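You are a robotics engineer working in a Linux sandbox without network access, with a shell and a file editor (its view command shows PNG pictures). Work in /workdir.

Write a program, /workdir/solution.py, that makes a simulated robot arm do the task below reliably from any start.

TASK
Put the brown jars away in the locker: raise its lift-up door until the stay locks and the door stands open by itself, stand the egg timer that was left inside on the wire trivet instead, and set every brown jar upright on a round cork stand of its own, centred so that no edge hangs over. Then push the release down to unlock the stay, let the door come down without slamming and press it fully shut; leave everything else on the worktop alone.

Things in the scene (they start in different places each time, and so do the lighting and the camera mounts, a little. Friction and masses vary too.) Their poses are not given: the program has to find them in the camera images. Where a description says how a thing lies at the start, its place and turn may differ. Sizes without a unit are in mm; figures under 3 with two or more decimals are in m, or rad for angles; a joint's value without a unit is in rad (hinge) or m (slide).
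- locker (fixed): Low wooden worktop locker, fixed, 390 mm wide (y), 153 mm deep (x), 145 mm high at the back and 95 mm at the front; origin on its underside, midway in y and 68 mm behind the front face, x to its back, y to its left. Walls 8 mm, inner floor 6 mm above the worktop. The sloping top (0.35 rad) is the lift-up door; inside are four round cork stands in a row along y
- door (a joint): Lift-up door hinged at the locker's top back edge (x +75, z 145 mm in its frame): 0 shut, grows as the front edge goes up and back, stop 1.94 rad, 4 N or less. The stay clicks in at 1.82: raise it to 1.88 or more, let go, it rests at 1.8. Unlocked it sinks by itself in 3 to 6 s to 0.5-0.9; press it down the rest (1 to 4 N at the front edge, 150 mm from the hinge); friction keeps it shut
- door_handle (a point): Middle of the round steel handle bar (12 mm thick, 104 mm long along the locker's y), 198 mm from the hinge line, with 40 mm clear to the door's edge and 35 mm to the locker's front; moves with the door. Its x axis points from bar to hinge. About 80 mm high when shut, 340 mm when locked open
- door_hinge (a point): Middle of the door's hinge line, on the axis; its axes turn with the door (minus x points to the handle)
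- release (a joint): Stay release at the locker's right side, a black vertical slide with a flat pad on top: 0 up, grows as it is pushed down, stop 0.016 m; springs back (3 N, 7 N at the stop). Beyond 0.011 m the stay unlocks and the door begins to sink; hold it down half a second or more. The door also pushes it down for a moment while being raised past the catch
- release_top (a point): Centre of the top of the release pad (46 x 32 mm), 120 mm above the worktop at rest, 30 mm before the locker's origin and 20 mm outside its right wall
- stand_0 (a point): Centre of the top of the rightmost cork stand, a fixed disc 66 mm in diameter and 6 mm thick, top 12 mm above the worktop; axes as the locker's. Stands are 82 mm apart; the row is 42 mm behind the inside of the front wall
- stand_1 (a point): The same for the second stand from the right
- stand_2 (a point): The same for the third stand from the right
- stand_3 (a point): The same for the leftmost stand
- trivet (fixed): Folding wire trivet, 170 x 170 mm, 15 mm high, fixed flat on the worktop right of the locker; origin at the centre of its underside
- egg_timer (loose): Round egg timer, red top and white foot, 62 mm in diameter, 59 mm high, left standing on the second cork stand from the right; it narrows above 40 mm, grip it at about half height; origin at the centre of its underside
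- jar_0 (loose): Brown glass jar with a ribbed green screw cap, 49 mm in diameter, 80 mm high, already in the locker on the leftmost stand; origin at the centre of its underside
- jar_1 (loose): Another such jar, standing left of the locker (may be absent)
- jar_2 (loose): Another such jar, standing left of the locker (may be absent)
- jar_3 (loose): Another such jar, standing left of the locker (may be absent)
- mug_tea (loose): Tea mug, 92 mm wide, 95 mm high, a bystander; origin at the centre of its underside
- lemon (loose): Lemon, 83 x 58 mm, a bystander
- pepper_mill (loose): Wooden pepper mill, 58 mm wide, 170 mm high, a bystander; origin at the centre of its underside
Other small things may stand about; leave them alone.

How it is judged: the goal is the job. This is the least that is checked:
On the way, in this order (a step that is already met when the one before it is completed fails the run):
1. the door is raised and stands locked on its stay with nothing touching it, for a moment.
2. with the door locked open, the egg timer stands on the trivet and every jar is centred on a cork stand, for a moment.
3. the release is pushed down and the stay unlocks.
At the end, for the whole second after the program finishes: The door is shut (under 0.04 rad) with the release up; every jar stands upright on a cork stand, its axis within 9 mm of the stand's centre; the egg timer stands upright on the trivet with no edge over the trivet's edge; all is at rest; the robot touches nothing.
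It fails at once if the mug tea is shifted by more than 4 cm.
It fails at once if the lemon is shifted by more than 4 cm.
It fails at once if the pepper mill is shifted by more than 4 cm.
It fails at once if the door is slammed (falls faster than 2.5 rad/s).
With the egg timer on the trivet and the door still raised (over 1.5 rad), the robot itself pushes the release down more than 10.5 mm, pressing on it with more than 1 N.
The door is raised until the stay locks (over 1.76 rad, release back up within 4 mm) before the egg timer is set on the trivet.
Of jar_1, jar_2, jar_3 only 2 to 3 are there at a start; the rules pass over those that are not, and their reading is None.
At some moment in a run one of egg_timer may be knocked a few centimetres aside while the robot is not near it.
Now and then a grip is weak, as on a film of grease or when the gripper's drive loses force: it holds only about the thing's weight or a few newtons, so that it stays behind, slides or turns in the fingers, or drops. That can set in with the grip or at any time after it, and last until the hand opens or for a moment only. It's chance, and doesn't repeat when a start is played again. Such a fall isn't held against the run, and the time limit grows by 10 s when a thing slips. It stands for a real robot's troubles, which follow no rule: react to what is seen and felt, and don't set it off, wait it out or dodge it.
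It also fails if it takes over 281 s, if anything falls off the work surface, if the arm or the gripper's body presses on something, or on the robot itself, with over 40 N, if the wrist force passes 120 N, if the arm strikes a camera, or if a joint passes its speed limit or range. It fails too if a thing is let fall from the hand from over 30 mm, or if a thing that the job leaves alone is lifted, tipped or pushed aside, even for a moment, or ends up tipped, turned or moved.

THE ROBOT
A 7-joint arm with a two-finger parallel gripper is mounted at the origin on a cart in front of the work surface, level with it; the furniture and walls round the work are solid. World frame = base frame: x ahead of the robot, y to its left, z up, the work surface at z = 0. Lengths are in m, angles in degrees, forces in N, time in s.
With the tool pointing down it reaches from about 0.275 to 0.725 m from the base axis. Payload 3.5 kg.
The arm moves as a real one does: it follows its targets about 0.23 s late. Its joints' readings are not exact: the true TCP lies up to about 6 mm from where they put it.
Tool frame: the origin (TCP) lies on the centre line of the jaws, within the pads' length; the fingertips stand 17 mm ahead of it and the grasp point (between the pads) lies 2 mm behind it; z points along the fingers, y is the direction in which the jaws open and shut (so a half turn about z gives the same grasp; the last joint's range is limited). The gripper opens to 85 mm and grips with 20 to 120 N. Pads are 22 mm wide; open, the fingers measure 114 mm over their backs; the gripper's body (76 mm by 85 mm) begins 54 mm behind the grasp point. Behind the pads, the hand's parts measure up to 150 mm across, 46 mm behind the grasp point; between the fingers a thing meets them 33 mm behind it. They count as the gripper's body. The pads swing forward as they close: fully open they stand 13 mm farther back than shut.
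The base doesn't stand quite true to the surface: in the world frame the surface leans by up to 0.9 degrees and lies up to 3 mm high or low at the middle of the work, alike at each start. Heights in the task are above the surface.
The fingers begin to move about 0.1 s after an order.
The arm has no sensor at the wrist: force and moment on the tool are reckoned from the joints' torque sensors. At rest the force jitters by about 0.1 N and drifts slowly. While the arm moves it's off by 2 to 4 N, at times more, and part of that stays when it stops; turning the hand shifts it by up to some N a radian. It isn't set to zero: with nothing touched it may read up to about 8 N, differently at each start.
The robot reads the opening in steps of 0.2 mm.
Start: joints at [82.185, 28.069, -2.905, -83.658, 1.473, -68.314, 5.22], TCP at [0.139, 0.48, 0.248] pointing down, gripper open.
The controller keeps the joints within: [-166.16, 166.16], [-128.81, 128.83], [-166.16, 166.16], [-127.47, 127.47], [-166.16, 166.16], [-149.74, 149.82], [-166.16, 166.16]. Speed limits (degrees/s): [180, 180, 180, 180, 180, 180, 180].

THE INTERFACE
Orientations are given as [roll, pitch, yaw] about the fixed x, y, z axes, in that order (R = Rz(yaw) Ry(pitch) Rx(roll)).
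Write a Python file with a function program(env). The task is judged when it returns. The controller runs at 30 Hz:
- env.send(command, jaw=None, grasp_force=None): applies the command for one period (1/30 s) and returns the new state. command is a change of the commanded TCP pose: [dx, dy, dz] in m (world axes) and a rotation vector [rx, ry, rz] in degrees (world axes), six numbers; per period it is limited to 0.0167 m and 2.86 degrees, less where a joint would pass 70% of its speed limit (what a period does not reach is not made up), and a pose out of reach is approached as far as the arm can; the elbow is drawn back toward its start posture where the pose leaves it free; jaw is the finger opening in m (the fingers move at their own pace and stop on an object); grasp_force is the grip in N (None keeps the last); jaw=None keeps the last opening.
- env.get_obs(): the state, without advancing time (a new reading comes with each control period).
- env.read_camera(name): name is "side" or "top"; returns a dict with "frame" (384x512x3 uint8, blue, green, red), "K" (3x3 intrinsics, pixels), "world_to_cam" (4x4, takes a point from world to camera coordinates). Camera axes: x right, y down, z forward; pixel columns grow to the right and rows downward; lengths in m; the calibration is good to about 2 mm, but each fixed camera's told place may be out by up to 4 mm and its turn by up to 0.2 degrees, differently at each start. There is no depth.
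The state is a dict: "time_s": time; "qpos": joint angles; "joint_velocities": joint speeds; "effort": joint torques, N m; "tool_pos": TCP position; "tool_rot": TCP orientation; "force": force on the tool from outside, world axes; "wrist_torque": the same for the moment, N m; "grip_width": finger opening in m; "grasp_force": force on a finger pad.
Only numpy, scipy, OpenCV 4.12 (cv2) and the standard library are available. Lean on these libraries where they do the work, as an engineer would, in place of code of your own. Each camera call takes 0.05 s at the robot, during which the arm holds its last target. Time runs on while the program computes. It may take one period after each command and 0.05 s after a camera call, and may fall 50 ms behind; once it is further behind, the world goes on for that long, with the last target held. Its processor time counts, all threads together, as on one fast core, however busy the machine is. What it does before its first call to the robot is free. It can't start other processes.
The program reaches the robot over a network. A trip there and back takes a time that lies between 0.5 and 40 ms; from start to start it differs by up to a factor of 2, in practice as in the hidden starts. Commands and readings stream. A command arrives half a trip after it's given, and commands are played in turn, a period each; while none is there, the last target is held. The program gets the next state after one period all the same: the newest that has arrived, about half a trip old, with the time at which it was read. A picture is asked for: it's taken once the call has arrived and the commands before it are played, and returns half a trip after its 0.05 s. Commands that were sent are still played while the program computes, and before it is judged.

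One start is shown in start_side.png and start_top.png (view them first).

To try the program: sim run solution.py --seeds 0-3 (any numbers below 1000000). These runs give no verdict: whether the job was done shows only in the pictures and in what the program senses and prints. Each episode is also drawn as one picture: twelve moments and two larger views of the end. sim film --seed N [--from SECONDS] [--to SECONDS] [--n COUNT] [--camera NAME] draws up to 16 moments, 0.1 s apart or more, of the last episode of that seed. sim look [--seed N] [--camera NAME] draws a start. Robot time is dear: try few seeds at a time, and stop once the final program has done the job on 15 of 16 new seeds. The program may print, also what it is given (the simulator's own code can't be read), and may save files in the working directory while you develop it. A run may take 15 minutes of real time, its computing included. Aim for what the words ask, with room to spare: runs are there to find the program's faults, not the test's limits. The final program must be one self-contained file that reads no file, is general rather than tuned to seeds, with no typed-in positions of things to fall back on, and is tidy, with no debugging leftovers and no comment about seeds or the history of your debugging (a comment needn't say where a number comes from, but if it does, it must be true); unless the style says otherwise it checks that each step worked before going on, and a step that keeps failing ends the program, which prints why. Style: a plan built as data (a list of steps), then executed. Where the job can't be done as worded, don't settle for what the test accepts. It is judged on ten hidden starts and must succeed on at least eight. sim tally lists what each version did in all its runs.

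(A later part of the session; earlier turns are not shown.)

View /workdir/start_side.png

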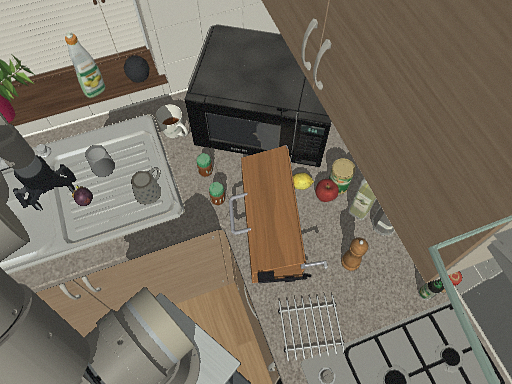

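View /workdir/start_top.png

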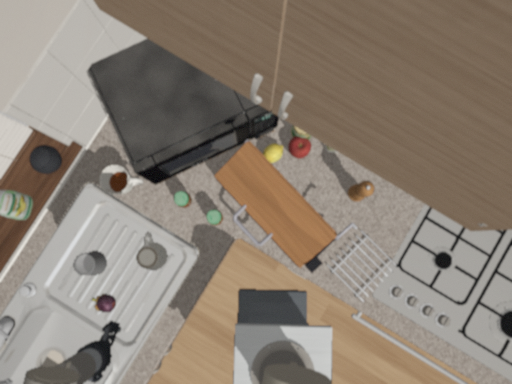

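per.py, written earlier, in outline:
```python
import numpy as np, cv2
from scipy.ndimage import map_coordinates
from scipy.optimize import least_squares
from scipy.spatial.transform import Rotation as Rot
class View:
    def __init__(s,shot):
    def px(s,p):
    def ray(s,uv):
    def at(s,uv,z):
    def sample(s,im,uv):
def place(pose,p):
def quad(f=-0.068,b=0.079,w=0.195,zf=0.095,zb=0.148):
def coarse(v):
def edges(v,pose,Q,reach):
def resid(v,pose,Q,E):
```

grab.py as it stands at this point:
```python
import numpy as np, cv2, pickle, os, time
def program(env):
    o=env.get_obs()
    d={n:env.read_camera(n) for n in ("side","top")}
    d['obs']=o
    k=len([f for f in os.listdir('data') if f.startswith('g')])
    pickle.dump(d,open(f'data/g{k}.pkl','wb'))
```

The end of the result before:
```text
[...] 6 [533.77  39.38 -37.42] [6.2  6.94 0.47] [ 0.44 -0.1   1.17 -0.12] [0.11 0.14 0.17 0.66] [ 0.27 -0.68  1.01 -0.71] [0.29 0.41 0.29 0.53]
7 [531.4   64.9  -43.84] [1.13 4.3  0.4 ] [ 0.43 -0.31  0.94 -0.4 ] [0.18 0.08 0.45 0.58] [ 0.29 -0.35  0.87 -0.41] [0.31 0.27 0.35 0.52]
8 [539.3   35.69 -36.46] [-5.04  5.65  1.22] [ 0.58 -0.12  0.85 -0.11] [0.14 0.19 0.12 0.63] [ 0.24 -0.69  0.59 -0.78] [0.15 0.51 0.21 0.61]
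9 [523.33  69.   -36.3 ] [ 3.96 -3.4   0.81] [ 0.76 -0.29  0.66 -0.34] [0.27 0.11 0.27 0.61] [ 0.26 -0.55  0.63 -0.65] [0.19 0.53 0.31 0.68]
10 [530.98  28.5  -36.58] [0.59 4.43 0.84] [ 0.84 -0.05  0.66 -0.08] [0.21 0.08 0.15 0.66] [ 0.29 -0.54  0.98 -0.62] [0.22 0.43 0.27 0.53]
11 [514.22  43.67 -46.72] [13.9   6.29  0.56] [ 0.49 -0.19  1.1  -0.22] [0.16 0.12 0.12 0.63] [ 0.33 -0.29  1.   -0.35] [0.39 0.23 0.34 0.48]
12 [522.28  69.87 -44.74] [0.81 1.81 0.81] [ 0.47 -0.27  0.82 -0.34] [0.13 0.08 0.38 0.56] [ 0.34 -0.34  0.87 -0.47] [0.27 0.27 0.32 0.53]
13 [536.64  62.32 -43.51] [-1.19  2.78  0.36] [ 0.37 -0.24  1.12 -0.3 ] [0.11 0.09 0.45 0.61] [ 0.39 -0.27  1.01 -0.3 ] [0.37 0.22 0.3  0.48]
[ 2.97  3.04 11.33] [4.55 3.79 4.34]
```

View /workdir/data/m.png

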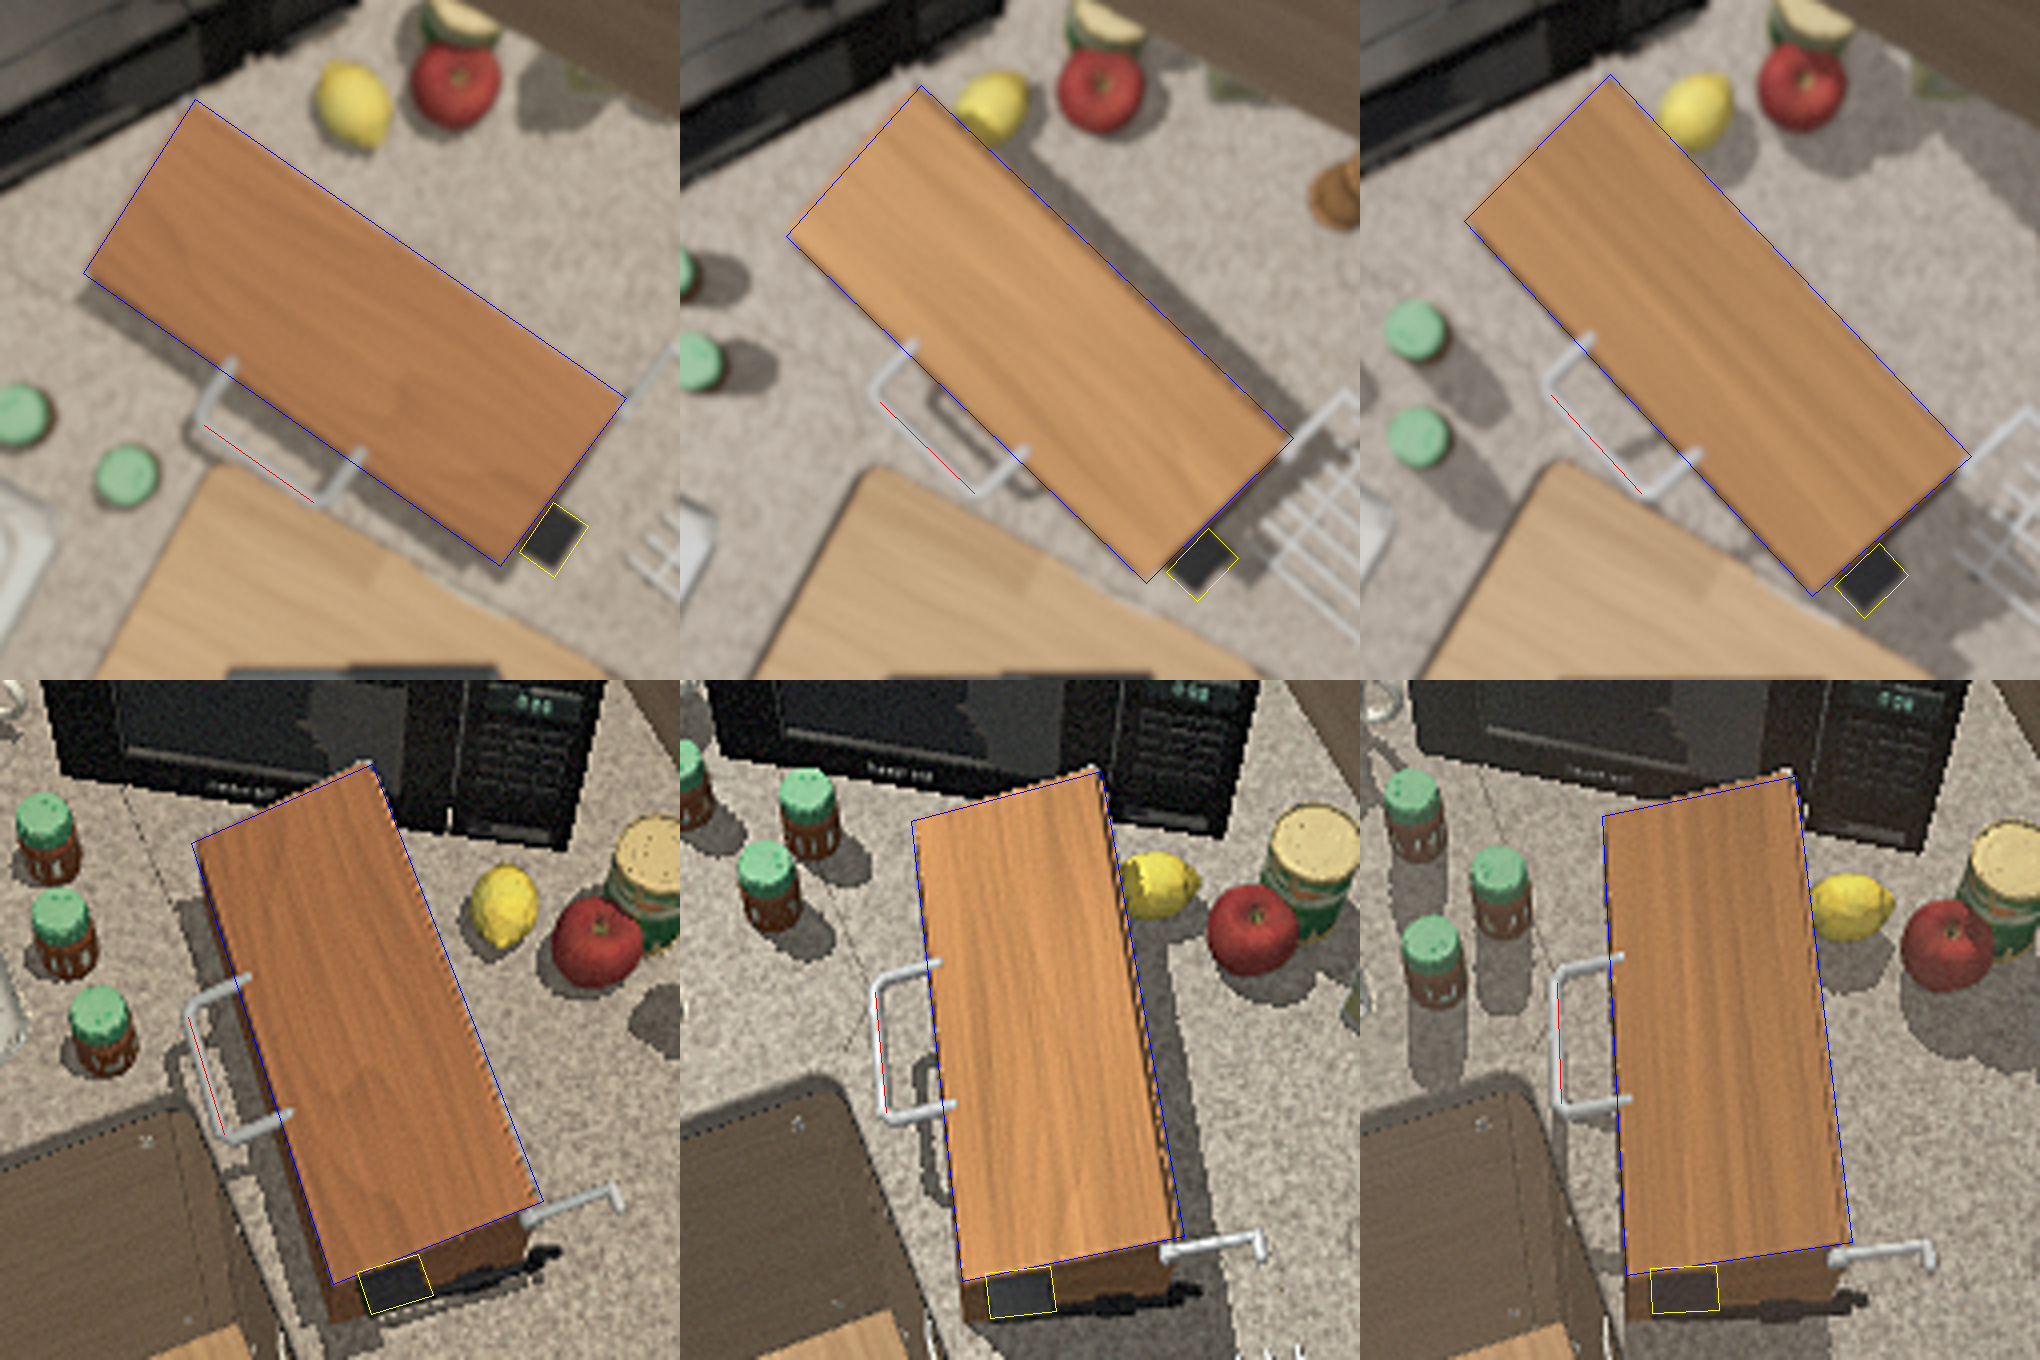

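```bash
cd /workdir; cat per.py | sed '/^if __name__/,$d' > exp1.py; cat >> exp1.py <<'E'
import pickle
DT=1/30
def down(yaw): return Rot.from_euler('xyz',[np.pi,0,yaw])
class Arm:
    def __init__(s,env):
        s.env=env; s.log=[]; s.tag=''
        s.o=env.send(np.zeros(6)); s.cp=s.pos.copy(); s.cr=s.rot
    pos=property(lambda s:np.array(s.o['tool_pos']))
    rot=property(lambda s:Rot.from_euler('xyz',s.o['tool_rot'],degrees=True))
    F=property(lambda s:np.array(s.o['force']))
    def step(s,p=None,r=None,**k):
        p=s.cp if p is None else p; r=s.cr if r is None else r
        s.o=s.env.send(np.r_[p-s.cp,(r*s.cr.inv()).as_rotvec(degrees=True)],**k)
        s.cp=np.array(p);s.cr=r; s.log.append((s.tag,s.cp,s.o))
    def wait(s,t,**k):
        for i in range(int(t/DT)): s.step(**k)
    def move(s,p,r=None,v=.25,**k):
        p0,r0=s.cp,s.cr; r=r0 if r is None else r; w=(r*r0.inv()).as_rotvec()
        n=int(max(np.linalg.norm(p-p0)/v,np.linalg.norm(w)/.9,.3)/DT)
        for i in range(1,n+1):
            u=.5-.5*np.cos(np.pi*i/n); s.step(p0+u*(p-p0),Rot.from_rotvec(u*w)*r0,**k)
    def touch(s,d,dist,v=.02,th=8):
        s.wait(.5);f0=s.F
        for i in range(int(dist/v/DT)):
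            s.step(s.cp+d*v*DT)
            if (s.F-f0)@-d>th: break
        print('touch',s.tag,s.pos.round(4),s.cp.round(4),(s.F-f0).round(1))
        s.step(s.pos);s.wait(.5)
def program(env):
    ims=[]
    def look():
        d={n:env.read_camera(n) for n in('top','side')};ims.append(d);return View(d['top']),View(d['side'])
    t,sd=look();Q=quad(-.069,.084,.198,.098,.146)
    a=fit(t,coarse(t)[0],Q)[0];b=fit(sd,a,Q)[0];pose=(a+b)/2;print(a,b)
    A=Arm(env);home=A.cp.copy(),A.cr
    Rl=Rot.from_euler('z',pose[2]);ex,ey,ez=Rl.as_matrix().T
    H=lambda q:place(pose,[.075-.198*np.cos(q-.34),0,.145+.198*np.sin(q-.34)])
    r0=down(pose[2]+np.pi/2)
    A.move(H(0)+[0,0,.14],r0,jaw=.038,grasp_force=20)
    A.tag='down';A.move(H(0)+[0,0,.05]);A.wait(.4);f0=A.F;A.move(H(0)+[0,0,.008],v=.04);A.wait(.5)
    print('pre',A.F-f0);f0=A.F
    A.tag='grip';off=np.zeros(3)
    for i in range(50):
        f=(A.F-f0)@ex; f=np.sign(f)*max(abs(f)-1,0)
        off+=ex*np.clip(f*.0006,-.015,.015)*DT
        A.step(H(0)+[0,0,.008]+off,jaw=0)
    print('off',Rl.inv().apply(off),A.F-f0,A.o['grip_width'])
    A.tag='open';q=0;rad=0
    while q<1.95:
        q+=DT*min(.35,.05+q*2,.08+max(1.75-q,0)*1.5)
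        er=-ex*np.cos(q-.34)+ez*np.sin(q-.34);et=ex*np.sin(q-.34)+ez*np.cos(q-.34)
        F=A.F-f0;f=F@er;f=np.sign(f)*max(abs(f)-3,0)
        rad+=np.clip(f*.0006,-.015,.015)*DT
        r=Rot.from_rotvec(-ey*.26*q/1.9)*r0
        A.step(H(q)+off+rad*er-r.apply([0,0,.008]),r)
        if len(A.log)%6==0: print(round(q,2),round(F@er,1),round(F@et,1),round(F@ey,1),round(rad*1000,1),A.o['grip_width'],round(A.o['grasp_force']))
        if F@et<-12:break
    print('end',q,F@et)
    A.tag='leave';A.step(A.pos);A.wait(.8,jaw=.07);A.move(A.cp-r.apply([0,0,.05]));A.move(A.cp-ex*.15)
    A.move(np.array([.2,.38,.3]),down(.7),jaw=0);A.wait(.8);look()
    A.move(place(pose,[-.018,-.123,.22]),down(pose[2]));A.move(place(pose,[-.018,-.123,.06]),v=.1);A.tag='stand0';A.touch(-ez,.05)
    A.move(place(pose,[-.018,-.123,.22]));A.move(place(pose,[-.018,.041,.22]));A.move(place(pose,[-.018,.041,.06]),v=.1);A.tag='stand2';A.touch(-ez,.05)
    A.move(place(pose,[-.018,.041,.1]));A.tag='wall';A.touch(-ex,.05,v=.01)
    A.move(place(pose,[-.018,.041,.1]));A.move(place(pose,[-.018,.041,.22]));A.tag='x';A.move(np.array([.2,.38,.3]),down(.7));A.wait(.5);look()
    pickle.dump((A.log,ims,a,b),open('data/exp1.pkl','wb'))
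E
sim run exp1.py --seeds 1
```

```text
seed 1: ran (39.51 s)
  peaks (forces smoothed over 0.04 s; joint_speed as a share of its limit): {'wrist_N': 53.56, 'joint_speed': 0.3}
  printed:
    [ 0.51870031  0.06528568 -0.63149597] [ 0.52553009  0.0603195  -0.62549938]
    pre [ 0.37790741  0.51692713 -0.0106905 ]
    off [ 3.63865348e-03 -4.22115667e-19  0.00000000e+00] [ 2.31626695 -1.08225778  3.19955973] 0.011122
    0.0 -3.4 2.2 0.5 -0.0 0.011122 25
    0.01 -1.7 1.2 0.9 -0.0 0.011122 25
    0.03 2.4 0.4 -0.5 -0.0 0.011122 25
    0.06 1.9 -1.3 -2.9 -0.0 0.011122 25
    0.1 2.4 -2.3 -2.1 -0.0 0.011122 25
    0.16 2.5 -3.3 -1.2 -0.0 0.011122 25
    0.23 2.8 -2.5 -3.5 -0.0 0.011122 24
    0.3 1.7 -2.2 -0.5 -0.0 0.011122 24
    0.37 2.5 -1.8 -1.5 -0.0 0.011122 24
    0.44 0.5 -2.0 -0.9 -0.0 0.011122 24
    0.51 1.3 -2.9 -3.3 -0.0 0.011122 23
    0.58 2.3 -1.7 -3.3 -0.0 0.011122 23
    0.65 3.2 -2.1 -4.5 0.0 0.011122 23
    0.72 4.6 -3.5 -4.4 0.2 0.011122 23
    0.79 4.9 -3.5 -5.2 0.5 0.011122 23
    0.86 3.0 -2.8 -6.7 0.6 0.011122 22
    0.93 4.5 -2.6 -7.8 0.6 0.011122 22
    1.0 11.2 -4.2 -4.9 1.2 0.011122 22
    1.07 11.5 -3.9 -5.7 2.2 0.011122 22
    1.14 10.2 -3.3 -5.7 3.1 0.011122 22
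    1.21 7.4 -4.7 -7.2 3.8 0.011122 21
    1.28 6.3 -3.1 -6.9 4.1 0.011122 21
    1.35 -0.1 -2.5 -6.6 4.2 0.011122 20
    1.42 2.2 -3.3 -5.5 4.2 0.011122 20
    1.49 6.5 -3.1 -7.9 4.3 0.011122 20
    1.56 5.6 -4.1 -7.6 4.6 0.011122 20
    1.62 5.8 -7.6 -7.7 4.7 0.011122 21
    1.67 10.2 -9.4 -9.3 5.4 0.011122 21
    1.71 5.0 -3.4 -7.9 5.8 0.011122 20
    1.73 1.3 -3.8 -8.0 5.9 0.011122 20
    1.75 1.6 -2.7 -8.3 5.9 0.011122 20
    1.77 2.3 -2.3 -8.5 5.9 0.011122 20
    1.78 3.1 -2.8 -8.4 5.9 0.011122 20
    1.8 3.5 -3.7 -8.2 5.9 0.011122 20
    1.81 4.6 -4.7 -7.8 6.0 0.011122 20
    1.83 2.6 -3.9 -7.6 6.0 0.011122 20
    1.85 2.9 -3.6 -8.0 6.0 0.011122 20
    1.86 3.5 -3.8 -7.7 6.1 0.011122 19
    1.88 3.1 -3.6 -7.0 6.1 0.011122 20
    1.89 1.9 -4.2 -7.0 6.1 0.011122 20
    1.91 0.6 -4.6 -6.9 6.1 0.011122 20
    1.93 1.7 -4.4 -6.9 6.1 0.011122 20
    1.94 2.2 -4.8 -6.8 6.1 0.011122 20
    end 1.9509587657668872 -4.690031221582706
    touch stand0 [ 0.4364 -0.0265  0.0298] [ 0.4352 -0.0261  0.0247] [-3.3  4.3 27. ]
    touch stand2 [0.5328 0.1061 0.031 ] [0.5317 0.1066 0.026 ] [-2.5  1.5  9.3]
    touch wall [0.5113 0.1217 0.1004] [0.5069 0.1246 0.1   ] [ 7.7 -4.6 -6.2]
seed 1 drawn, picture: /workdir/pics/film_16_1.png
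1 run
```

```bash
cd /workdir; python3 - <<'E'
from per import *
import pickle
np.set_printoptions(precision=1,suppress=True,linewidth=170)
log,ims,a,b=pickle.load(open('data/exp1.pkl','rb'))
pose=(a+b)/2;Rl=Rot.from_euler('z',pose[2]).inv()
loc=lambda p:Rl.apply(p-np.r_[pose[:2],0])*1000
for tag in('grip','stand0','stand2','wall'):
    L=[l for l in log if l[0]==tag];print(tag)
    F=np.array([l[2]['force'] for l in L]);i0=np.argmax(np.linalg.norm(F-F[12],axis=1)>5) if tag!='grip' else 8
    for t,c,o in L[max(i0-5,0):i0+14]:print(round(o['time_s'],2),loc(c),loc(o['tool_pos']),Rl.apply(o['force']-F[12 if tag!='grip' else 0]),round(o['grip_width']*1000,1),round(o['grasp_force']))
for t,c,o in log[::45]:print(t,o['qpos'])
row=[]
for n,p in(('top',a),('side',b)):
    v=View(ims[1][n]);c=v.px(place(p,[0,0,.1])).astype(int)-95
    im=cv2.resize(v.bgr[c[1]:c[1]+190,c[0]:c[0]+190],None,fx=5,fy=5,interpolation=cv2.INTER_CUBIC).clip(0,255).astype(np.uint8)
    f=lambda P:((v.px(place(p,P))-c)*5+2).round().astype(np.int32)
    th=np.linspace(0,6.283,16)
    for y in(-.123,-.041,.041,.123):
        for u in f(np.c_[-.018+.033*np.cos(th),y+.033*np.sin(th),.012+0*th]):cv2.circle(im,tuple(map(int,u)),1,(255,0,0))
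    row.append(im)
cv2.imwrite('data/m.png',np.hstack(row))
E
```

View /workdir/data/m.png

View /workdir/pics/film_16_1.png

```text
grip
4.39 [-111.7   -0.    87. ] [-110.8    0.3   87. ] [-0.3 -0.2 -0.5] 36.7 0
4.42 [-111.7   -0.    87. ] [-110.7    0.3   87. ] [-0.1 -0.4 -0.5] 32.0 0
4.46 [-111.7   -0.    87. ] [-110.7    0.2   86.9] [-0.1 -0.4 -0.4] 27.2 0
4.49 [-111.7   -0.    87. ] [-110.7    0.2   86.9] [-0.  -0.4 -0.5] 22.2 0
4.53 [-111.7   -0.    87. ] [-110.6    0.2   86.8] [ 3.  -2.3  1.3] 17.3 6
4.56 [-111.6   -0.    87. ] [-108.4    0.3   87.5] [14.2 -3.4  4. ] 12.3 7
4.59 [-111.4   -0.    87. ] [-108.     0.1   87.6] [4.8 2.2 2.1] 11.1 25
4.62 [-111.3   -0.    87. ] [-108.     0.3   87.4] [12.4 -3.5  5. ] 11.1 26
4.66 [-111.1   -0.    87. ] [-107.9    0.2   87.4] [ 9.1 -0.3  2.8] 11.1 25
4.69 [-110.9   -0.    87. ] [-107.9    0.1   87.4] [6.  0.6 2.1] 11.1 25
4.72 [-110.8   -0.    87. ] [-108.     0.2   87.4] [ 9.4 -1.6  4. ] 11.1 25
4.76 [-110.7   -0.    87. ] [-107.9    0.2   87.3] [ 7.7 -0.4  3.6] 11.1 25
4.79 [-110.5    0.    87. ] [-107.9    0.2   87.3] [ 7.1 -0.   3.6] 11.1 25
4.83 [-110.4   -0.    87. ] [-107.9    0.2   87.2] [ 7.8 -0.5  3.9] 11.1 25
4.86 [-110.3   -0.    87. ] [-107.8    0.2   87.2] [ 6.9 -0.2  3.7] 11.1 25
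4.89 [-110.2   -0.    87. ] [-107.8    0.2   87.1] [ 6.8 -0.2  3.8] 11.1 25
4.92 [-110.1   -0.    87. ] [-107.8    0.2   87.1] [ 6.6 -0.4  3.6] 11.1 25
4.96 [-110.   -0.   87.] [-107.8    0.2   87. ] [ 6.1 -0.2  3.4] 11.1 25
4.99 [-109.9   -0.    87. ] [-107.7    0.2   87. ] [ 6.  -0.4  3.4] 11.1 25
stand0
24.27 [ -18. -123.   28.] [ -16.9 -122.7   33. ] [-0.1 -0.2 -0.3] 0.0 0
24.3 [ -18.  -123.    27.3] [ -16.9 -122.7   32.3] [-0.  -0.1 -0.6] 0.0 0
24.33 [ -18.  -123.    26.7] [ -16.9 -122.7   31.7] [ 0.  -0.1 -0.5] 0.0 0
24.37 [ -18. -123.   26.] [ -16.9 -122.7   31. ] [-0.4  0.1 -1. ] 0.0 0
24.4 [ -18.  -123.    25.3] [ -16.9 -122.7   30.3] [-0.5  0.3 -1.3] 0.0 0
24.43 [ -18.  -123.    24.7] [ -16.8 -122.7   29.8] [-5.1  1.6 26.9] 0.0 15
24.47 [ -16.8 -122.7   29.8] [ -16.8 -122.7   29.8] [-6.2  1.1 25.1] 0.0 13
24.5 [ -16.8 -122.7   29.8] [ -16.8 -122.7   29.7] [-10.5   0.2  43. ] 0.0 22
24.53 [ -16.8 -122.7   29.8] [ -16.8 -122.7   29.7] [-12.6   1.2  47.9] 0.0 24
24.57 [ -16.8 -122.7   29.8] [ -16.8 -122.7   29.7] [-13.5   1.3  51.2] 0.0 26
24.6 [ -16.8 -122.7   29.8] [ -16.8 -122.7   29.7] [-14.1   2.1  51.3] 0.0 26
24.63 [ -16.8 -122.7   29.8] [ -16.8 -122.7   29.7] [-14.2   2.6  51.5] 0.0 26
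24.67 [ -16.8 -122.7   29.8] [ -16.8 -122.7   29.7] [-13.    2.9  48.5] 0.0 25
24.7 [ -16.8 -122.7   29.8] [ -16.8 -122.7   29.7] [-11.8   3.5  43.6] 0.0 22
24.73 [ -16.8 -122.7   29.8] [ -16.8 -122.7   29.7] [-10.8   3.4  39.8] 0.0 20
24.77 [ -16.8 -122.7   29.8] [ -16.8 -122.7   29.8] [-10.1   3.2  36.8] 0.0 19
24.8 [ -16.8 -122.7   29.8] [ -16.8 -122.7   29.8] [-9.8  3.2 34.8] 0.0 18
24.83 [ -16.8 -122.7   29.8] [ -16.8 -122.7   29.8] [-9.4  3.2 33.1] 0.0 17
24.87 [ -16.8 -122.7   29.8] [ -16.8 -122.7   29.8] [-9.1  3.1 32.1] 0.0 17
stand2
29.97 [-18.   41.   29.3] [-16.9  41.3  34.3] [-1.6 -0.6  0.5] 0.0 0
30.0 [-18.   41.   28.7] [-16.9  41.3  33.7] [-1.6 -0.8  0.3] 0.0 0
30.03 [-18.  41.  28.] [-16.9  41.3  33. ] [-1.5 -1.2  0.6] 0.0 0
30.07 [-18.   41.   27.3] [-16.9  41.3  32.3] [-2.  -1.5  0.9] 0.0 0
30.1 [-18.   41.   26.7] [-16.9  41.3  31.7] [-2.1 -1.6  1. ] 0.0 0
30.13 [-18.  41.  26.] [-16.9  41.3  31. ] [-3.1 -0.8  9.3] 0.0 5
30.17 [-16.9  41.3  31. ] [-16.8  41.4  30.9] [-6.6 -2.7 15.6] 0.0 7
30.2 [-16.9  41.3  31. ] [-16.8  41.4  30.8] [-8.4 -3.3 23. ] 0.0 11
30.23 [-16.9  41.3  31. ] [-16.8  41.4  30.7] [-10.5  -3.5  31.2] 0.0 15
30.27 [-16.9  41.3  31. ] [-16.8  41.4  30.7] [-10.8  -3.1  30.5] 0.0 15
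30.3 [-16.9  41.3  31. ] [-16.8  41.4  30.7] [-11.3  -3.1  30.8] 0.0 15
30.33 [-16.9  41.3  31. ] [-16.7  41.4  30.7] [-11.9  -3.1  31.6] 0.0 16
30.37 [-16.9  41.3  31. ] [-16.7  41.4  30.7] [-11.3  -2.3  31.2] 0.0 15
30.4 [-16.9  41.3  31. ] [-16.7  41.4  30.7] [-10.7  -1.3  30.6] 0.0 15
30.43 [-16.9  41.3  31. ] [-16.8  41.3  30.7] [-10.1  -0.7  30.2] -0.0 15
30.47 [-16.9  41.3  31. ] [-16.8  41.3  30.7] [-10.   -0.2  29.9] -0.0 15
30.5 [-16.9  41.3  31. ] [-16.8  41.3  30.7] [-10.   -0.3  29.3] -0.0 14
30.53 [-16.9  41.3  31. ] [-16.8  41.3  30.7] [-9.8 -0.3 27.4] -0.0 13
30.57 [-16.9  41.3  31. ] [-16.8  41.3  30.7] [-9.6 -0.3 26.1] -0.0 13
wall
34.3 [-46.3  41.  100. ] [-42.8  41.3 100.3] [0.2 0.  1.1] 0.0 0
34.33 [-46.7  41.  100. ] [-43.2  41.3 100.3] [ 0.1 -0.3  1.2] 0.0 0
34.37 [-47.  41. 100.] [-43.3  41.3 100.3] [ 2.5 -0.5 -0.3] 0.0 1
34.4 [-47.3  41.  100. ] [-43.3  41.3 100.3] [ 3.1  0.2 -1.1] 0.0 2
34.43 [-47.7  41.  100. ] [-43.3  41.3 100.4] [ 4.2  0.2 -1.9] 0.0 2
34.47 [-48.  41. 100.] [-43.3  41.3 100.4] [ 6.2  0.  -3.5] 0.0 3
34.5 [-48.3  41.  100. ] [-43.4  41.3 100.4] [ 7.7  0.5 -4.7] 0.0 4
34.53 [-48.7  41.  100. ] [-43.4  41.3 100.4] [ 8.8  0.7 -5.7] 0.0 4
34.57 [-43.4  41.3 100.4] [-43.4  41.3 100.5] [10.   0.8 -6.6] 0.0 5
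34.6 [-43.4  41.3 100.4] [-43.4  41.3 100.5] [11.2  0.9 -7.6] 0.0 6
34.63 [-43.4  41.3 100.4] [-43.5  41.3 100.5] [12.3  1.1 -8.7] 0.0 6
34.67 [-43.4  41.3 100.4] [-43.5  41.3 100.5] [12.4  0.8 -9.8] 0.0 6
34.7 [-43.4  41.3 100.4] [-43.4  41.3 100.5] [10.9  1.6 -6.8] -0.0 5
34.73 [-43.4  41.3 100.4] [-43.4  41.2 100.5] [ 9.2  1.8 -7.9] -0.0 5
34.77 [-43.4  41.3 100.4] [-43.4  41.2 100.6] [ 6.4  1.3 -5.1] 0.0 3
34.8 [-43.4  41.3 100.4] [-43.3  41.  100.9] [ 4.1  1.3 -2.2] 0.0 2
34.83 [-43.4  41.3 100.4] [-43.3  40.8 101.2] [ 2.   0.9 -0.3] 0.0 1
34.87 [-43.4  41.3 100.4] [-43.3  40.7 101.4] [0.9 0.7 0.4] 0.0 0
34.9 [-43.4  41.3 100.4] [-43.2  40.7 101.4] [0.8 0.3 0.6] 0.0 0
 [ 82.2  28.1  -2.8 -83.7   1.5 -68.3   5.2]
 [ 46.5  24.3 -14.7 -96.4   6.9 -60.1 -28.2]
down [ 31.1  35.2 -10.9 -99.3   8.6 -46.2 -37.8]
grip [  29.7   38.4   -9.2 -101.4    8.4  -40.7  -37.6]
open [  29.1   38.1   -8.4 -101.4    7.8  -41.   -37.4]
open [  34.5   31.1  -11.5 -101.1    4.9  -47.1  -32.5]
open [ 35.9  23.8 -13.2 -93.7  -0.7 -59.7 -29.6]
open [ 28.8  23.1 -11.3 -81.4  -4.9 -69.6 -33.7]
open [ 21.   26.2  -8.2 -72.5  -7.5 -72.7 -38.1]
open [ 18.1  27.5  -6.4 -70.2  -8.7 -72.9 -39.1]
leave [ 16.3  28.1  -5.1 -69.1  -9.4 -72.7 -39.9]
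leave [ 39.6  12.9  -7.7 -84.  -11.9 -78.2 -18.5]
leave [ 70.1  15.6  -0.6 -92.3   0.  -72.1  29.4]
leave [  54.4   15.7  -18.7 -101.5    5.6  -63.4   30.6]
leave [ 16.5  31.6 -18.4 -95.8  11.5 -54.5  30. ]
stand0 [  11.8   41.6  -11.7 -103.3   12.9  -36.6   28.7]
stand0 [  10.3   44.1   -9.4 -104.6   12.1  -32.4   29.3]
stand0 [ 12.7  27.  -12.3 -96.5   6.7 -57.1  34.1]
stand0 [ 19.4  40.3  -3.5 -82.1   2.4 -57.8  51.4]
stand2 [ 18.7  47.5  -2.4 -86.2   2.4 -46.4  51.5]
stand2 [ 18.4  49.9  -1.9 -86.9   2.  -43.3  51.8]
wall [ 18.5  43.2  -1.8 -85.3   1.5 -51.6  52.2]
wall [ 20.   42.3  -2.2 -87.5   1.8 -50.4  53.3]
wall [ 21.2  41.5  -2.6 -88.9   2.1 -49.6  54.1]
x [ 20.   32.   -0.4 -81.3   0.2 -67.   50.7]
x [ 60.9  12.1  10.5 -96.4  -2.5 -71.7  32.3]
```

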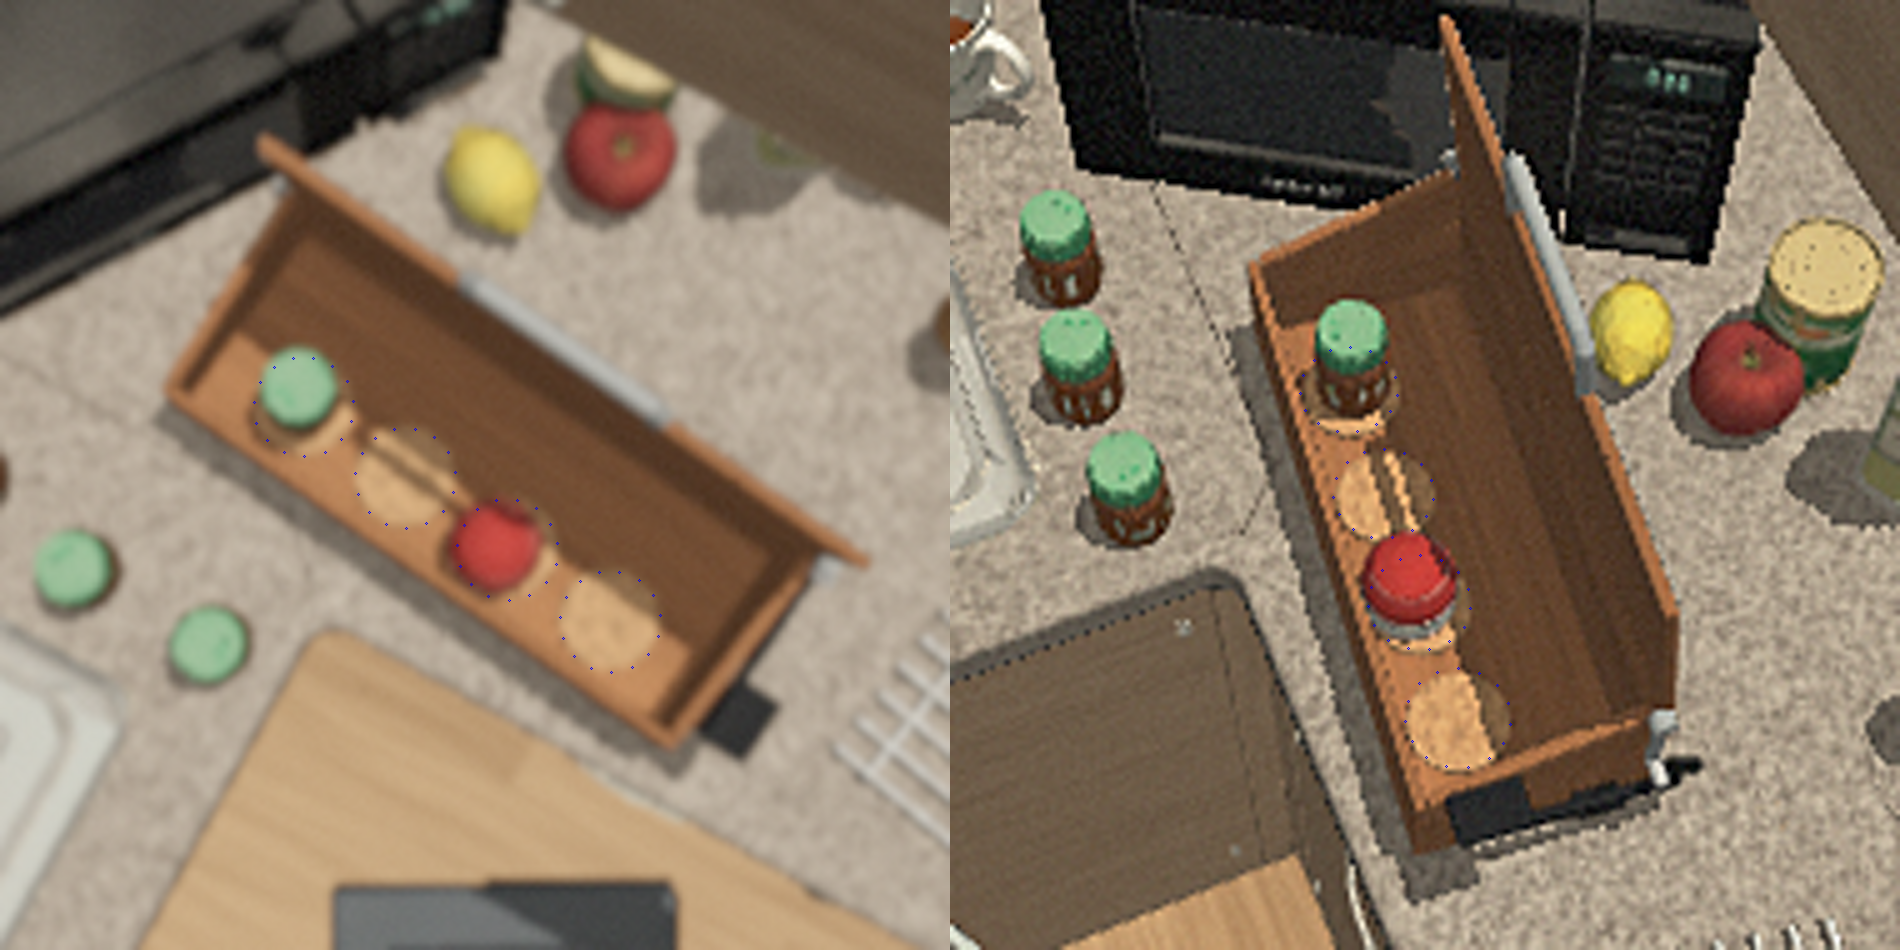

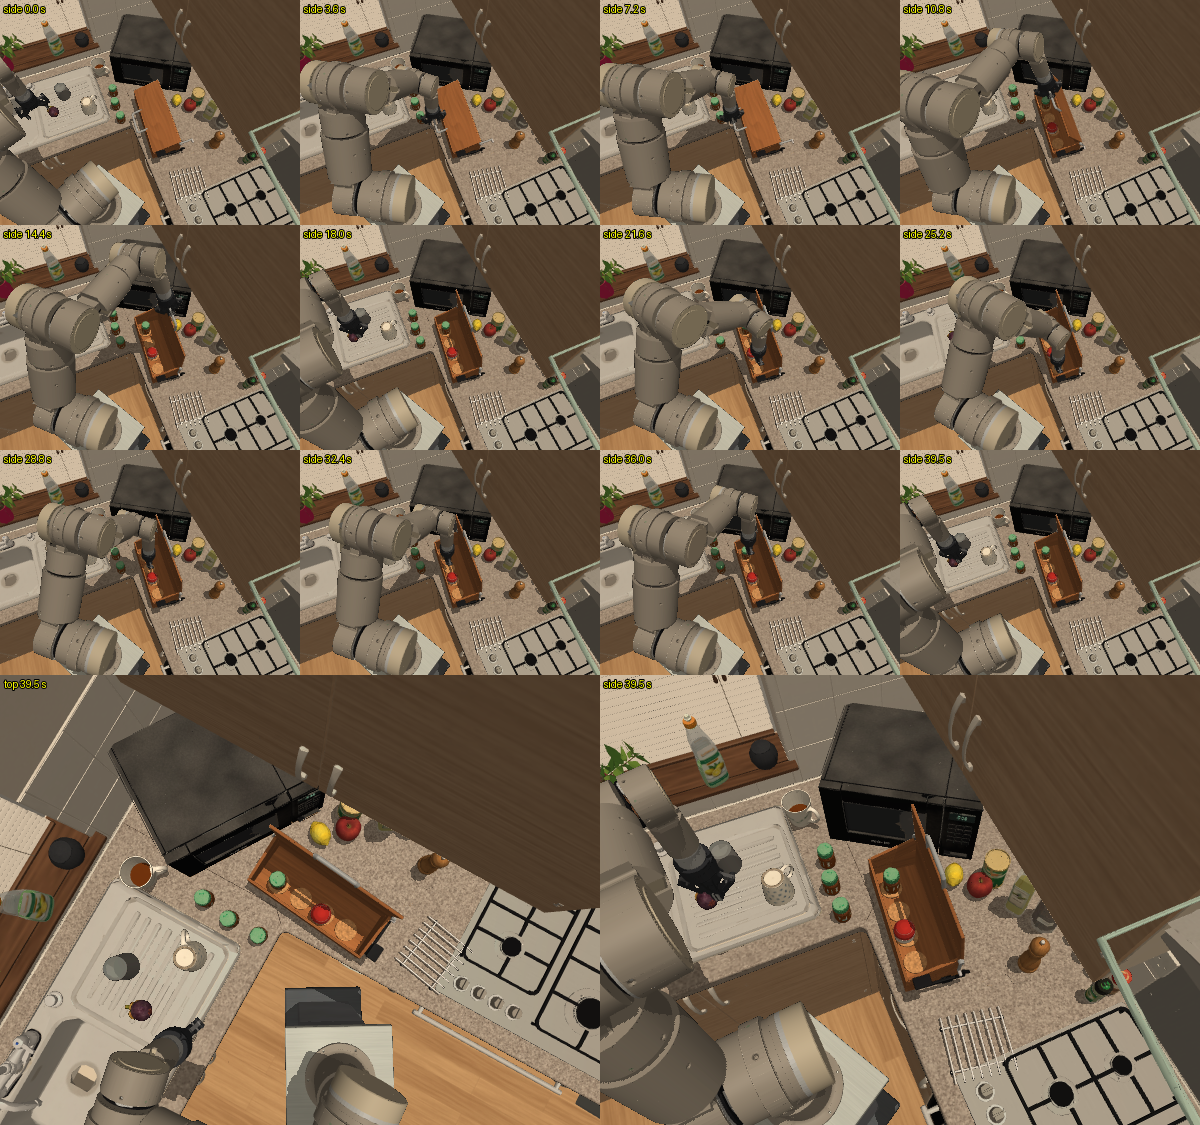

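```bash
cd /workdir; cat > p3.py <<'E'
from per import *
import pickle,time
np.set_printoptions(precision=1,suppress=True,linewidth=170)
Q=quad(-.069,.084,.198,.098,.146)
def trivet(views,pose):
    cell=.003;n=200
    g=np.stack(np.meshgrid(np.arange(n),np.arange(n)),-1)*cell+[-.3,-.195-n*cell]
    P=place(pose,np.dstack([g,np.full((n,n),.014)]))
    ridge=0
    for v in views:
        uv=v.px(P)
        pale=-v.sample(v.warm,uv)
        lum=v.sample(np.log(v.total+30),uv)
        th=lambda x:cv2.morphologyEx(x,cv2.MORPH_TOPHAT,np.ones((5,5)))
        ridge=ridge+np.minimum(th(lum),.25)+np.minimum(th(pale)*8,.25)
    k=np.arange(-40,41)*cell;X,Y=np.meshgrid(k,k);best=(-1,)
    for a in np.radians(np.arange(0,180,2)):
        u=X*np.cos(a)+Y*np.sin(a);w=Y*np.cos(a)-X*np.sin(a)
        T=(np.cos(2*np.pi*(u/.0229+.5))*(abs(u)<.0916)*(abs(w)<.085)).astype(np.float32)
        r=cv2.filter2D(ridge,-1,T/np.abs(T).sum(),borderType=cv2.BORDER_CONSTANT)
        _,m,_,l=cv2.minMaxLoc(r)
        if m>best[0]:best=(m,P[l[1],l[0]],a+pose[2],l)
    return best,ridge
T=[]
for k in range(14):
    d=pickle.load(open(f'data/g{k}.pkl','rb'))
    t,s=View(d['top']),View(d['side'])
    a=fit(t,coarse(t)[0],Q)[0];b=fit(s,a,Q)[0]
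    t0=time.process_time();best,ridge=trivet([s],b);print(k,best,time.process_time()-t0)
    im=cv2.cvtColor((ridge*400).clip(0,255).astype(np.uint8),8);cv2.circle(im,best[3],28,(0,0,255));T.append(im)
    for v in(t,s):
        n,lab,st,c=cv2.connectedComponentsWithStats((v.green>.035).astype(np.uint8))
        print('  G',[(st[i,4],tuple((v.at(c[i],.072)[:2]*1000).round().astype(int).tolist()),round(float(v.green[lab==i].max()),2)) for i in range(1,n) if st[i,4]>40])
cv2.imwrite('data/m.png',cv2.resize(np.vstack([np.hstack(T[:7]),np.hstack(T[7:])]),None,fx=1.4,fy=1.4))
log,ims,a,b=pickle.load(open('data/exp1.pkl','rb'))
for n,p in(('top',a),('side',b)):
    v=View(ims[1][n]);loc=lambda x:Rot.from_euler('z',-p[2]).apply(x-np.r_[p[:2],0])*1000
    for im,th,z in((v.green,.035,.084),(v.red,.23,.055)):
        m,lab,st,c=cv2.connectedComponentsWithStats((im>th).astype(np.uint8))
        print(n,[(int(st[i,4]),loc(v.at(c[i],z)),round(float(np.median(im[lab==i])),2)) for i in range(1,m) if st[i,4]>40])
E
python3 p3.py | sed 's/np.int32//g'
```

View /workdir/data/m.png

```text
0 (0.12091067433357239, array([ 0.4, -0.3,  0. ]), np.float64(-0.7609433025116166), (140, 144)) 0.551671996
  G [((97), (533, 876), 0.09), ((50), (534, 909), 0.07), ((171), (539, 447), 0.09), ((65), (517, 823), 0.08), ((174), (511, 235), 0.09), ((172), (499, 321), 0.08)]
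  G [((93), (416, 1196), 0.12), ((262), (541, 901), 0.12), ((123), (399, 1122), 0.14), ((99), (341, 1107), 0.13), ((167), (532, 449), 0.12), ((177), (491, 323), 0.12), ((102), (764, -78), 0.16), ((176), (503, 237), 0.12), ((71), (662, -468), 0.18)]
1 (0.11572522670030594, array([ 0.4, -0.3,  0. ]), np.float64(2.4113774209326335), (123, 137)) 0.5452593220000002
  G [((83), (525, 880), 0.1), ((179), (532, 392), 0.1), ((63), (509, 828), 0.09), ((175), (470, 319), 0.09), ((170), (421, 235), 0.08)]
  G [((52), (437, 1160), 0.12), ((75), (401, 1180), 0.12), ((236), (544, 892), 0.13), ((119), (400, 1109), 0.14), ((138), (340, 1100), 0.13), ((161), (536, 384), 0.14), ((171), (474, 312), 0.13), ((92), (770, -83), 0.19), ((178), (424, 226), 0.14), ((61), (707, -493), 0.04), ((71), (667, -475), 0.19)]
2 (0.11921263486146927, array([ 0.4, -0.3,  0. ]), np.float64(-0.7830813539506427), (128, 149)) 0.557301227
  G [((89), (526, 872), 0.09), ((46), (529, 904), 0.07), ((54), (510, 819), 0.07), ((163), (514, 238), 0.07), ((167), (512, 396), 0.08)]
  G [((683), (369, 1147), 0.13), ((238), (545, 892), 0.13), ((162), (513, 395), 0.12), ((175), (516, 240), 0.12), ((92), (771, -83), 0.16), ((70), (668, -475), 0.19)]
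3 (0.10775504261255264, array([ 0.4, -0.3,  0. ]), np.float64(2.2760645859247903), (132, 150)) 0.5562043860000001
  G [((169), (575, 312), 0.09), ((167), (549, 240), 0.08), ((159), (529, 886), 0.09), ((65), (510, 822), 0.08), ((172), (454, 248), 0.08)]
  G [((118), (414, 1174), 0.11), ((229), (540, 898), 0.1), ((127), (397, 1112), 0.12), ((79), (345, 1105), 0.12), ((158), (576, 311), 0.11), ((162), (551, 239), 0.11), ((49), (759, -82), 0.08), ((177), (456, 247), 0.11), ((64), (664, -472), 0.18)]
4 (0.09997802972793579, array([ 0.4, -0.3,  0. ]), np.float64(2.392228724558426), (125, 144)) 0.5575471600000004
  G [((86), (531, 873), 0.09), ((159), (535, 336), 0.09), ((47), (532, 905), 0.07), ((56), (512, 821), 0.08), ((159), (432, 270), 0.08)]
  G [((554), (347, 1167), 0.14), ((52), (430, 1174), 0.11), ((220), (542, 903), 0.13), ((122), (393, 1124), 0.14), ((162), (535, 339), 0.12), ((64), (763, -81), 0.2), ((180), (431, 272), 0.13), ((50), (740, -420), 0.04), ((70), (666, -472), 0.2)]
5 (0.12074850499629974, array([ 0.4, -0.3,  0. ]), np.float64(-0.7558152217194505), (133, 156)) 0.5602278190000005
  G [((165), (597, 321), 0.09), ((164), (552, 430), 0.09), ((164), (535, 892), 0.09), ((168), (521, 300), 0.08), ((54), (517, 825), 0.08)]
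  G [((467), (357, 1167), 0.13), ((49), (435, 1177), 0.11), ((244), (545, 908), 0.12), ((115), (399, 1127), 0.14), ((165), (552, 437), 0.12), ((169), (598, 328), 0.12), ((172), (522, 306), 0.12), ((72), (766, -75), 0.18), ((77), (671, -465), 0.19)]
6 (0.1086454838514328, array([ 0.4, -0.3,  0. ]), np.float64(2.3878284283208884), (117, 147)) 0.5684324940000005
  G [((162), (572, 345), 0.07), ((93), (529, 876), 0.09), ((49), (529, 909), 0.07), ((57), (511, 822), 0.07), ((157), (488, 274), 0.07), ((160), (433, 218), 0.07)]
  G [((601), (368, 1166), 0.15), ((238), (549, 903), 0.13), ((121), (406, 1121), 0.14), ((159), (576, 348), 0.13), ((171), (492, 278), 0.12), ((98), (775, -78), 0.18), ((184), (436, 222), 0.12), ((75), (670, -470), 0.19)]
7 (0.09441280364990234, array([ 0.4, -0.3,  0. ]), np.float64(-0.7606183111859253), (135, 141)) 0.5677359009999998
  G [((175), (583, 356), 0.09), ((103), (527, 876), 0.09), ((63), (512, 824), 0.08), ((178), (446, 222), 0.07)]
  G [((527), (355, 1171), 0.14), ((62), (436, 1181), 0.13), ((261), (542, 905), 0.14), ((124), (399, 1129), 0.14), ((169), (580, 358), 0.12), ((42), (761, -79), 0.05), ((189), (443, 223), 0.12), ((62), (667, -469), 0.17)]
8 (0.09325218200683594, array([ 0.3, -0.3,  0. ]), np.float64(2.4477860451886992), (106, 148)) 0.5655673619999995
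  G [((91), (536, 878), 0.09), ((51), (538, 910), 0.07), ((163), (549, 391), 0.09), ((60), (520, 824), 0.08), ((161), (524, 223), 0.08), ((163), (475, 305), 0.08)]
  G [((514), (346, 1170), 0.11), ((204), (537, 905), 0.1), ((113), (392, 1128), 0.09), ((159), (540, 395), 0.1), ((167), (466, 309), 0.1), ((169), (516, 226), 0.11), ((54), (757, -76), 0.07), ((63), (664, -465), 0.18)]
9 (0.10137194395065308, array([ 0.4, -0.3,  0. ]), np.float64(2.30595186756352), (122, 135)) 0.5618078309999994
  G [((159), (577, 360), 0.08), ((82), (532, 874), 0.09), ((50), (533, 907), 0.08), ((158), (513, 416), 0.09), ((52), (512, 822), 0.09)]
  G [((77), (412, 1174), 0.1), ((195), (542, 891), 0.1), ((127), (397, 1107), 0.1), ((58), (343, 1090), 0.11), ((151), (578, 356), 0.13), ((155), (515, 411), 0.11), ((594), (653, -565), 0.05), ((63), (667, -480), 0.19)]
10 (0.12478315085172653, array([ 0.4, -0.3,  0. ]), np.float64(2.4793088076468592), (108, 152)) 0.5473774430000002
  G [((69), (528, 877), 0.08), ((150), (531, 249), 0.08), ((54), (514, 824), 0.07), ((154), (465, 307), 0.07), ((155), (454, 230), 0.07)]
  G [((506), (355, 1168), 0.12), ((229), (542, 907), 0.11), ((117), (398, 1128), 0.11), ((168), (529, 252), 0.11), ((176), (462, 311), 0.1), ((58), (761, -75), 0.1), ((173), (452, 233), 0.11), ((45), (782, -437), 0.04), ((130), (742, -489), 0.04), ((62), (665, -467), 0.18), ((63), (678, -565), 0.04)]
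11 (0.11590370535850525, array([ 0.4, -0.3,  0. ]), np.float64(-0.6674160146423456), (144, 152)) 0.5523596160000004
  G [((97), (523, 875), 0.09), ((50), (526, 908), 0.07), ((170), (535, 376), 0.08), ((170), (526, 268), 0.08), ((60), (506, 821), 0.08), ((175), (442, 263), 0.08)]
  G [((521), (355, 1171), 0.11), ((43), (437, 1182), 0.08), ((212), (545, 907), 0.09), ((110), (402, 1127), 0.1), ((160), (543, 382), 0.1), ((163), (535, 272), 0.1), ((174), (451, 268), 0.09), ((65), (767, -78), 0.12), ((69), (673, -471), 0.18)]
12 (0.09335107356309891, array([ 0.3, -0.3,  0. ]), np.float64(2.336187046722133), (139, 140)) 0.5766310350000001
  G [((165), (576, 371), 0.08), ((96), (532, 878), 0.09), ((54), (533, 911), 0.08), ((61), (514, 825), 0.08), ((159), (508, 315), 0.08), ((156), (435, 236), 0.07)]
  G [((618), (355, 1152), 0.15), ((53), (426, 1171), 0.13), ((245), (537, 902), 0.12), ((171), (573, 372), 0.12), ((170), (504, 315), 0.12), ((98), (767, -77), 0.18), ((182), (430, 236), 0.13), ((49), (660, -466), 0.19)]
13 (0.10497241467237473, array([ 0.3, -0.3,  0. ]), np.float64(2.317217990342345), (131, 138)) 0.5700341729999998
  G [((83), (532, 879), 0.07), ((55), (514, 824), 0.06), ((164), (502, 368), 0.07), ((162), (490, 272), 0.07), ((171), (446, 211), 0.07)]
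  G [((56), (430, 1180), 0.13), ((507), (363, 1152), 0.14), ((251), (540, 901), 0.13), ((168), (496, 367), 0.12), ((177), (485, 272), 0.12), ((103), (768, -80), 0.18), ((191), (440, 211), 0.12), ((72), (662, -471), 0.18)]
top [(168, array([-15. , 125.2,  84. ]), 0.07), (84, array([-473.4,  655.3,   84. ]), 0.06), (178, array([-181.2,  269.1,   84. ]), 0.07), (62, array([-454.7,  604. ,   84. ]), 0.07), (175, array([-188.3,  174.9,   84. ]), 0.07), (170, array([-178.1,   78.3,   84. ]), 0.07)]
top [(278, array([228.8,  46.8,  55. ]), 0.27), (228, array([-24.2, -31. ,  55. ]), 0.33)]
side [(51, array([-710.2,  824.3,   84. ]), 0.06), (76, array([-750.7,  821.4,   84. ]), 0.08), (237, array([-469.1,  673. ,   84. ]), 0.08), (64, array([-718.9,  774.6,   84. ]), 0.08), (162, array([-181.1,  260.3,   84. ]), 0.1), (168, array([-15.9, 121.1,  84. ]), 0.1), (172, array([-188.6,  166.3,   84. ]), 0.1), (90, array([277.3,  21.2,  84. ]), 0.11), (179, array([-179.3,   68.9,   84. ]), 0.1), (70, array([ 422.1, -353.8,   84. ]), 0.12)]
side [(326, array([227.5,  32. ,  55. ]), 0.27), (261, array([-25.7, -41.5,  55. ]), 0.36)]
```

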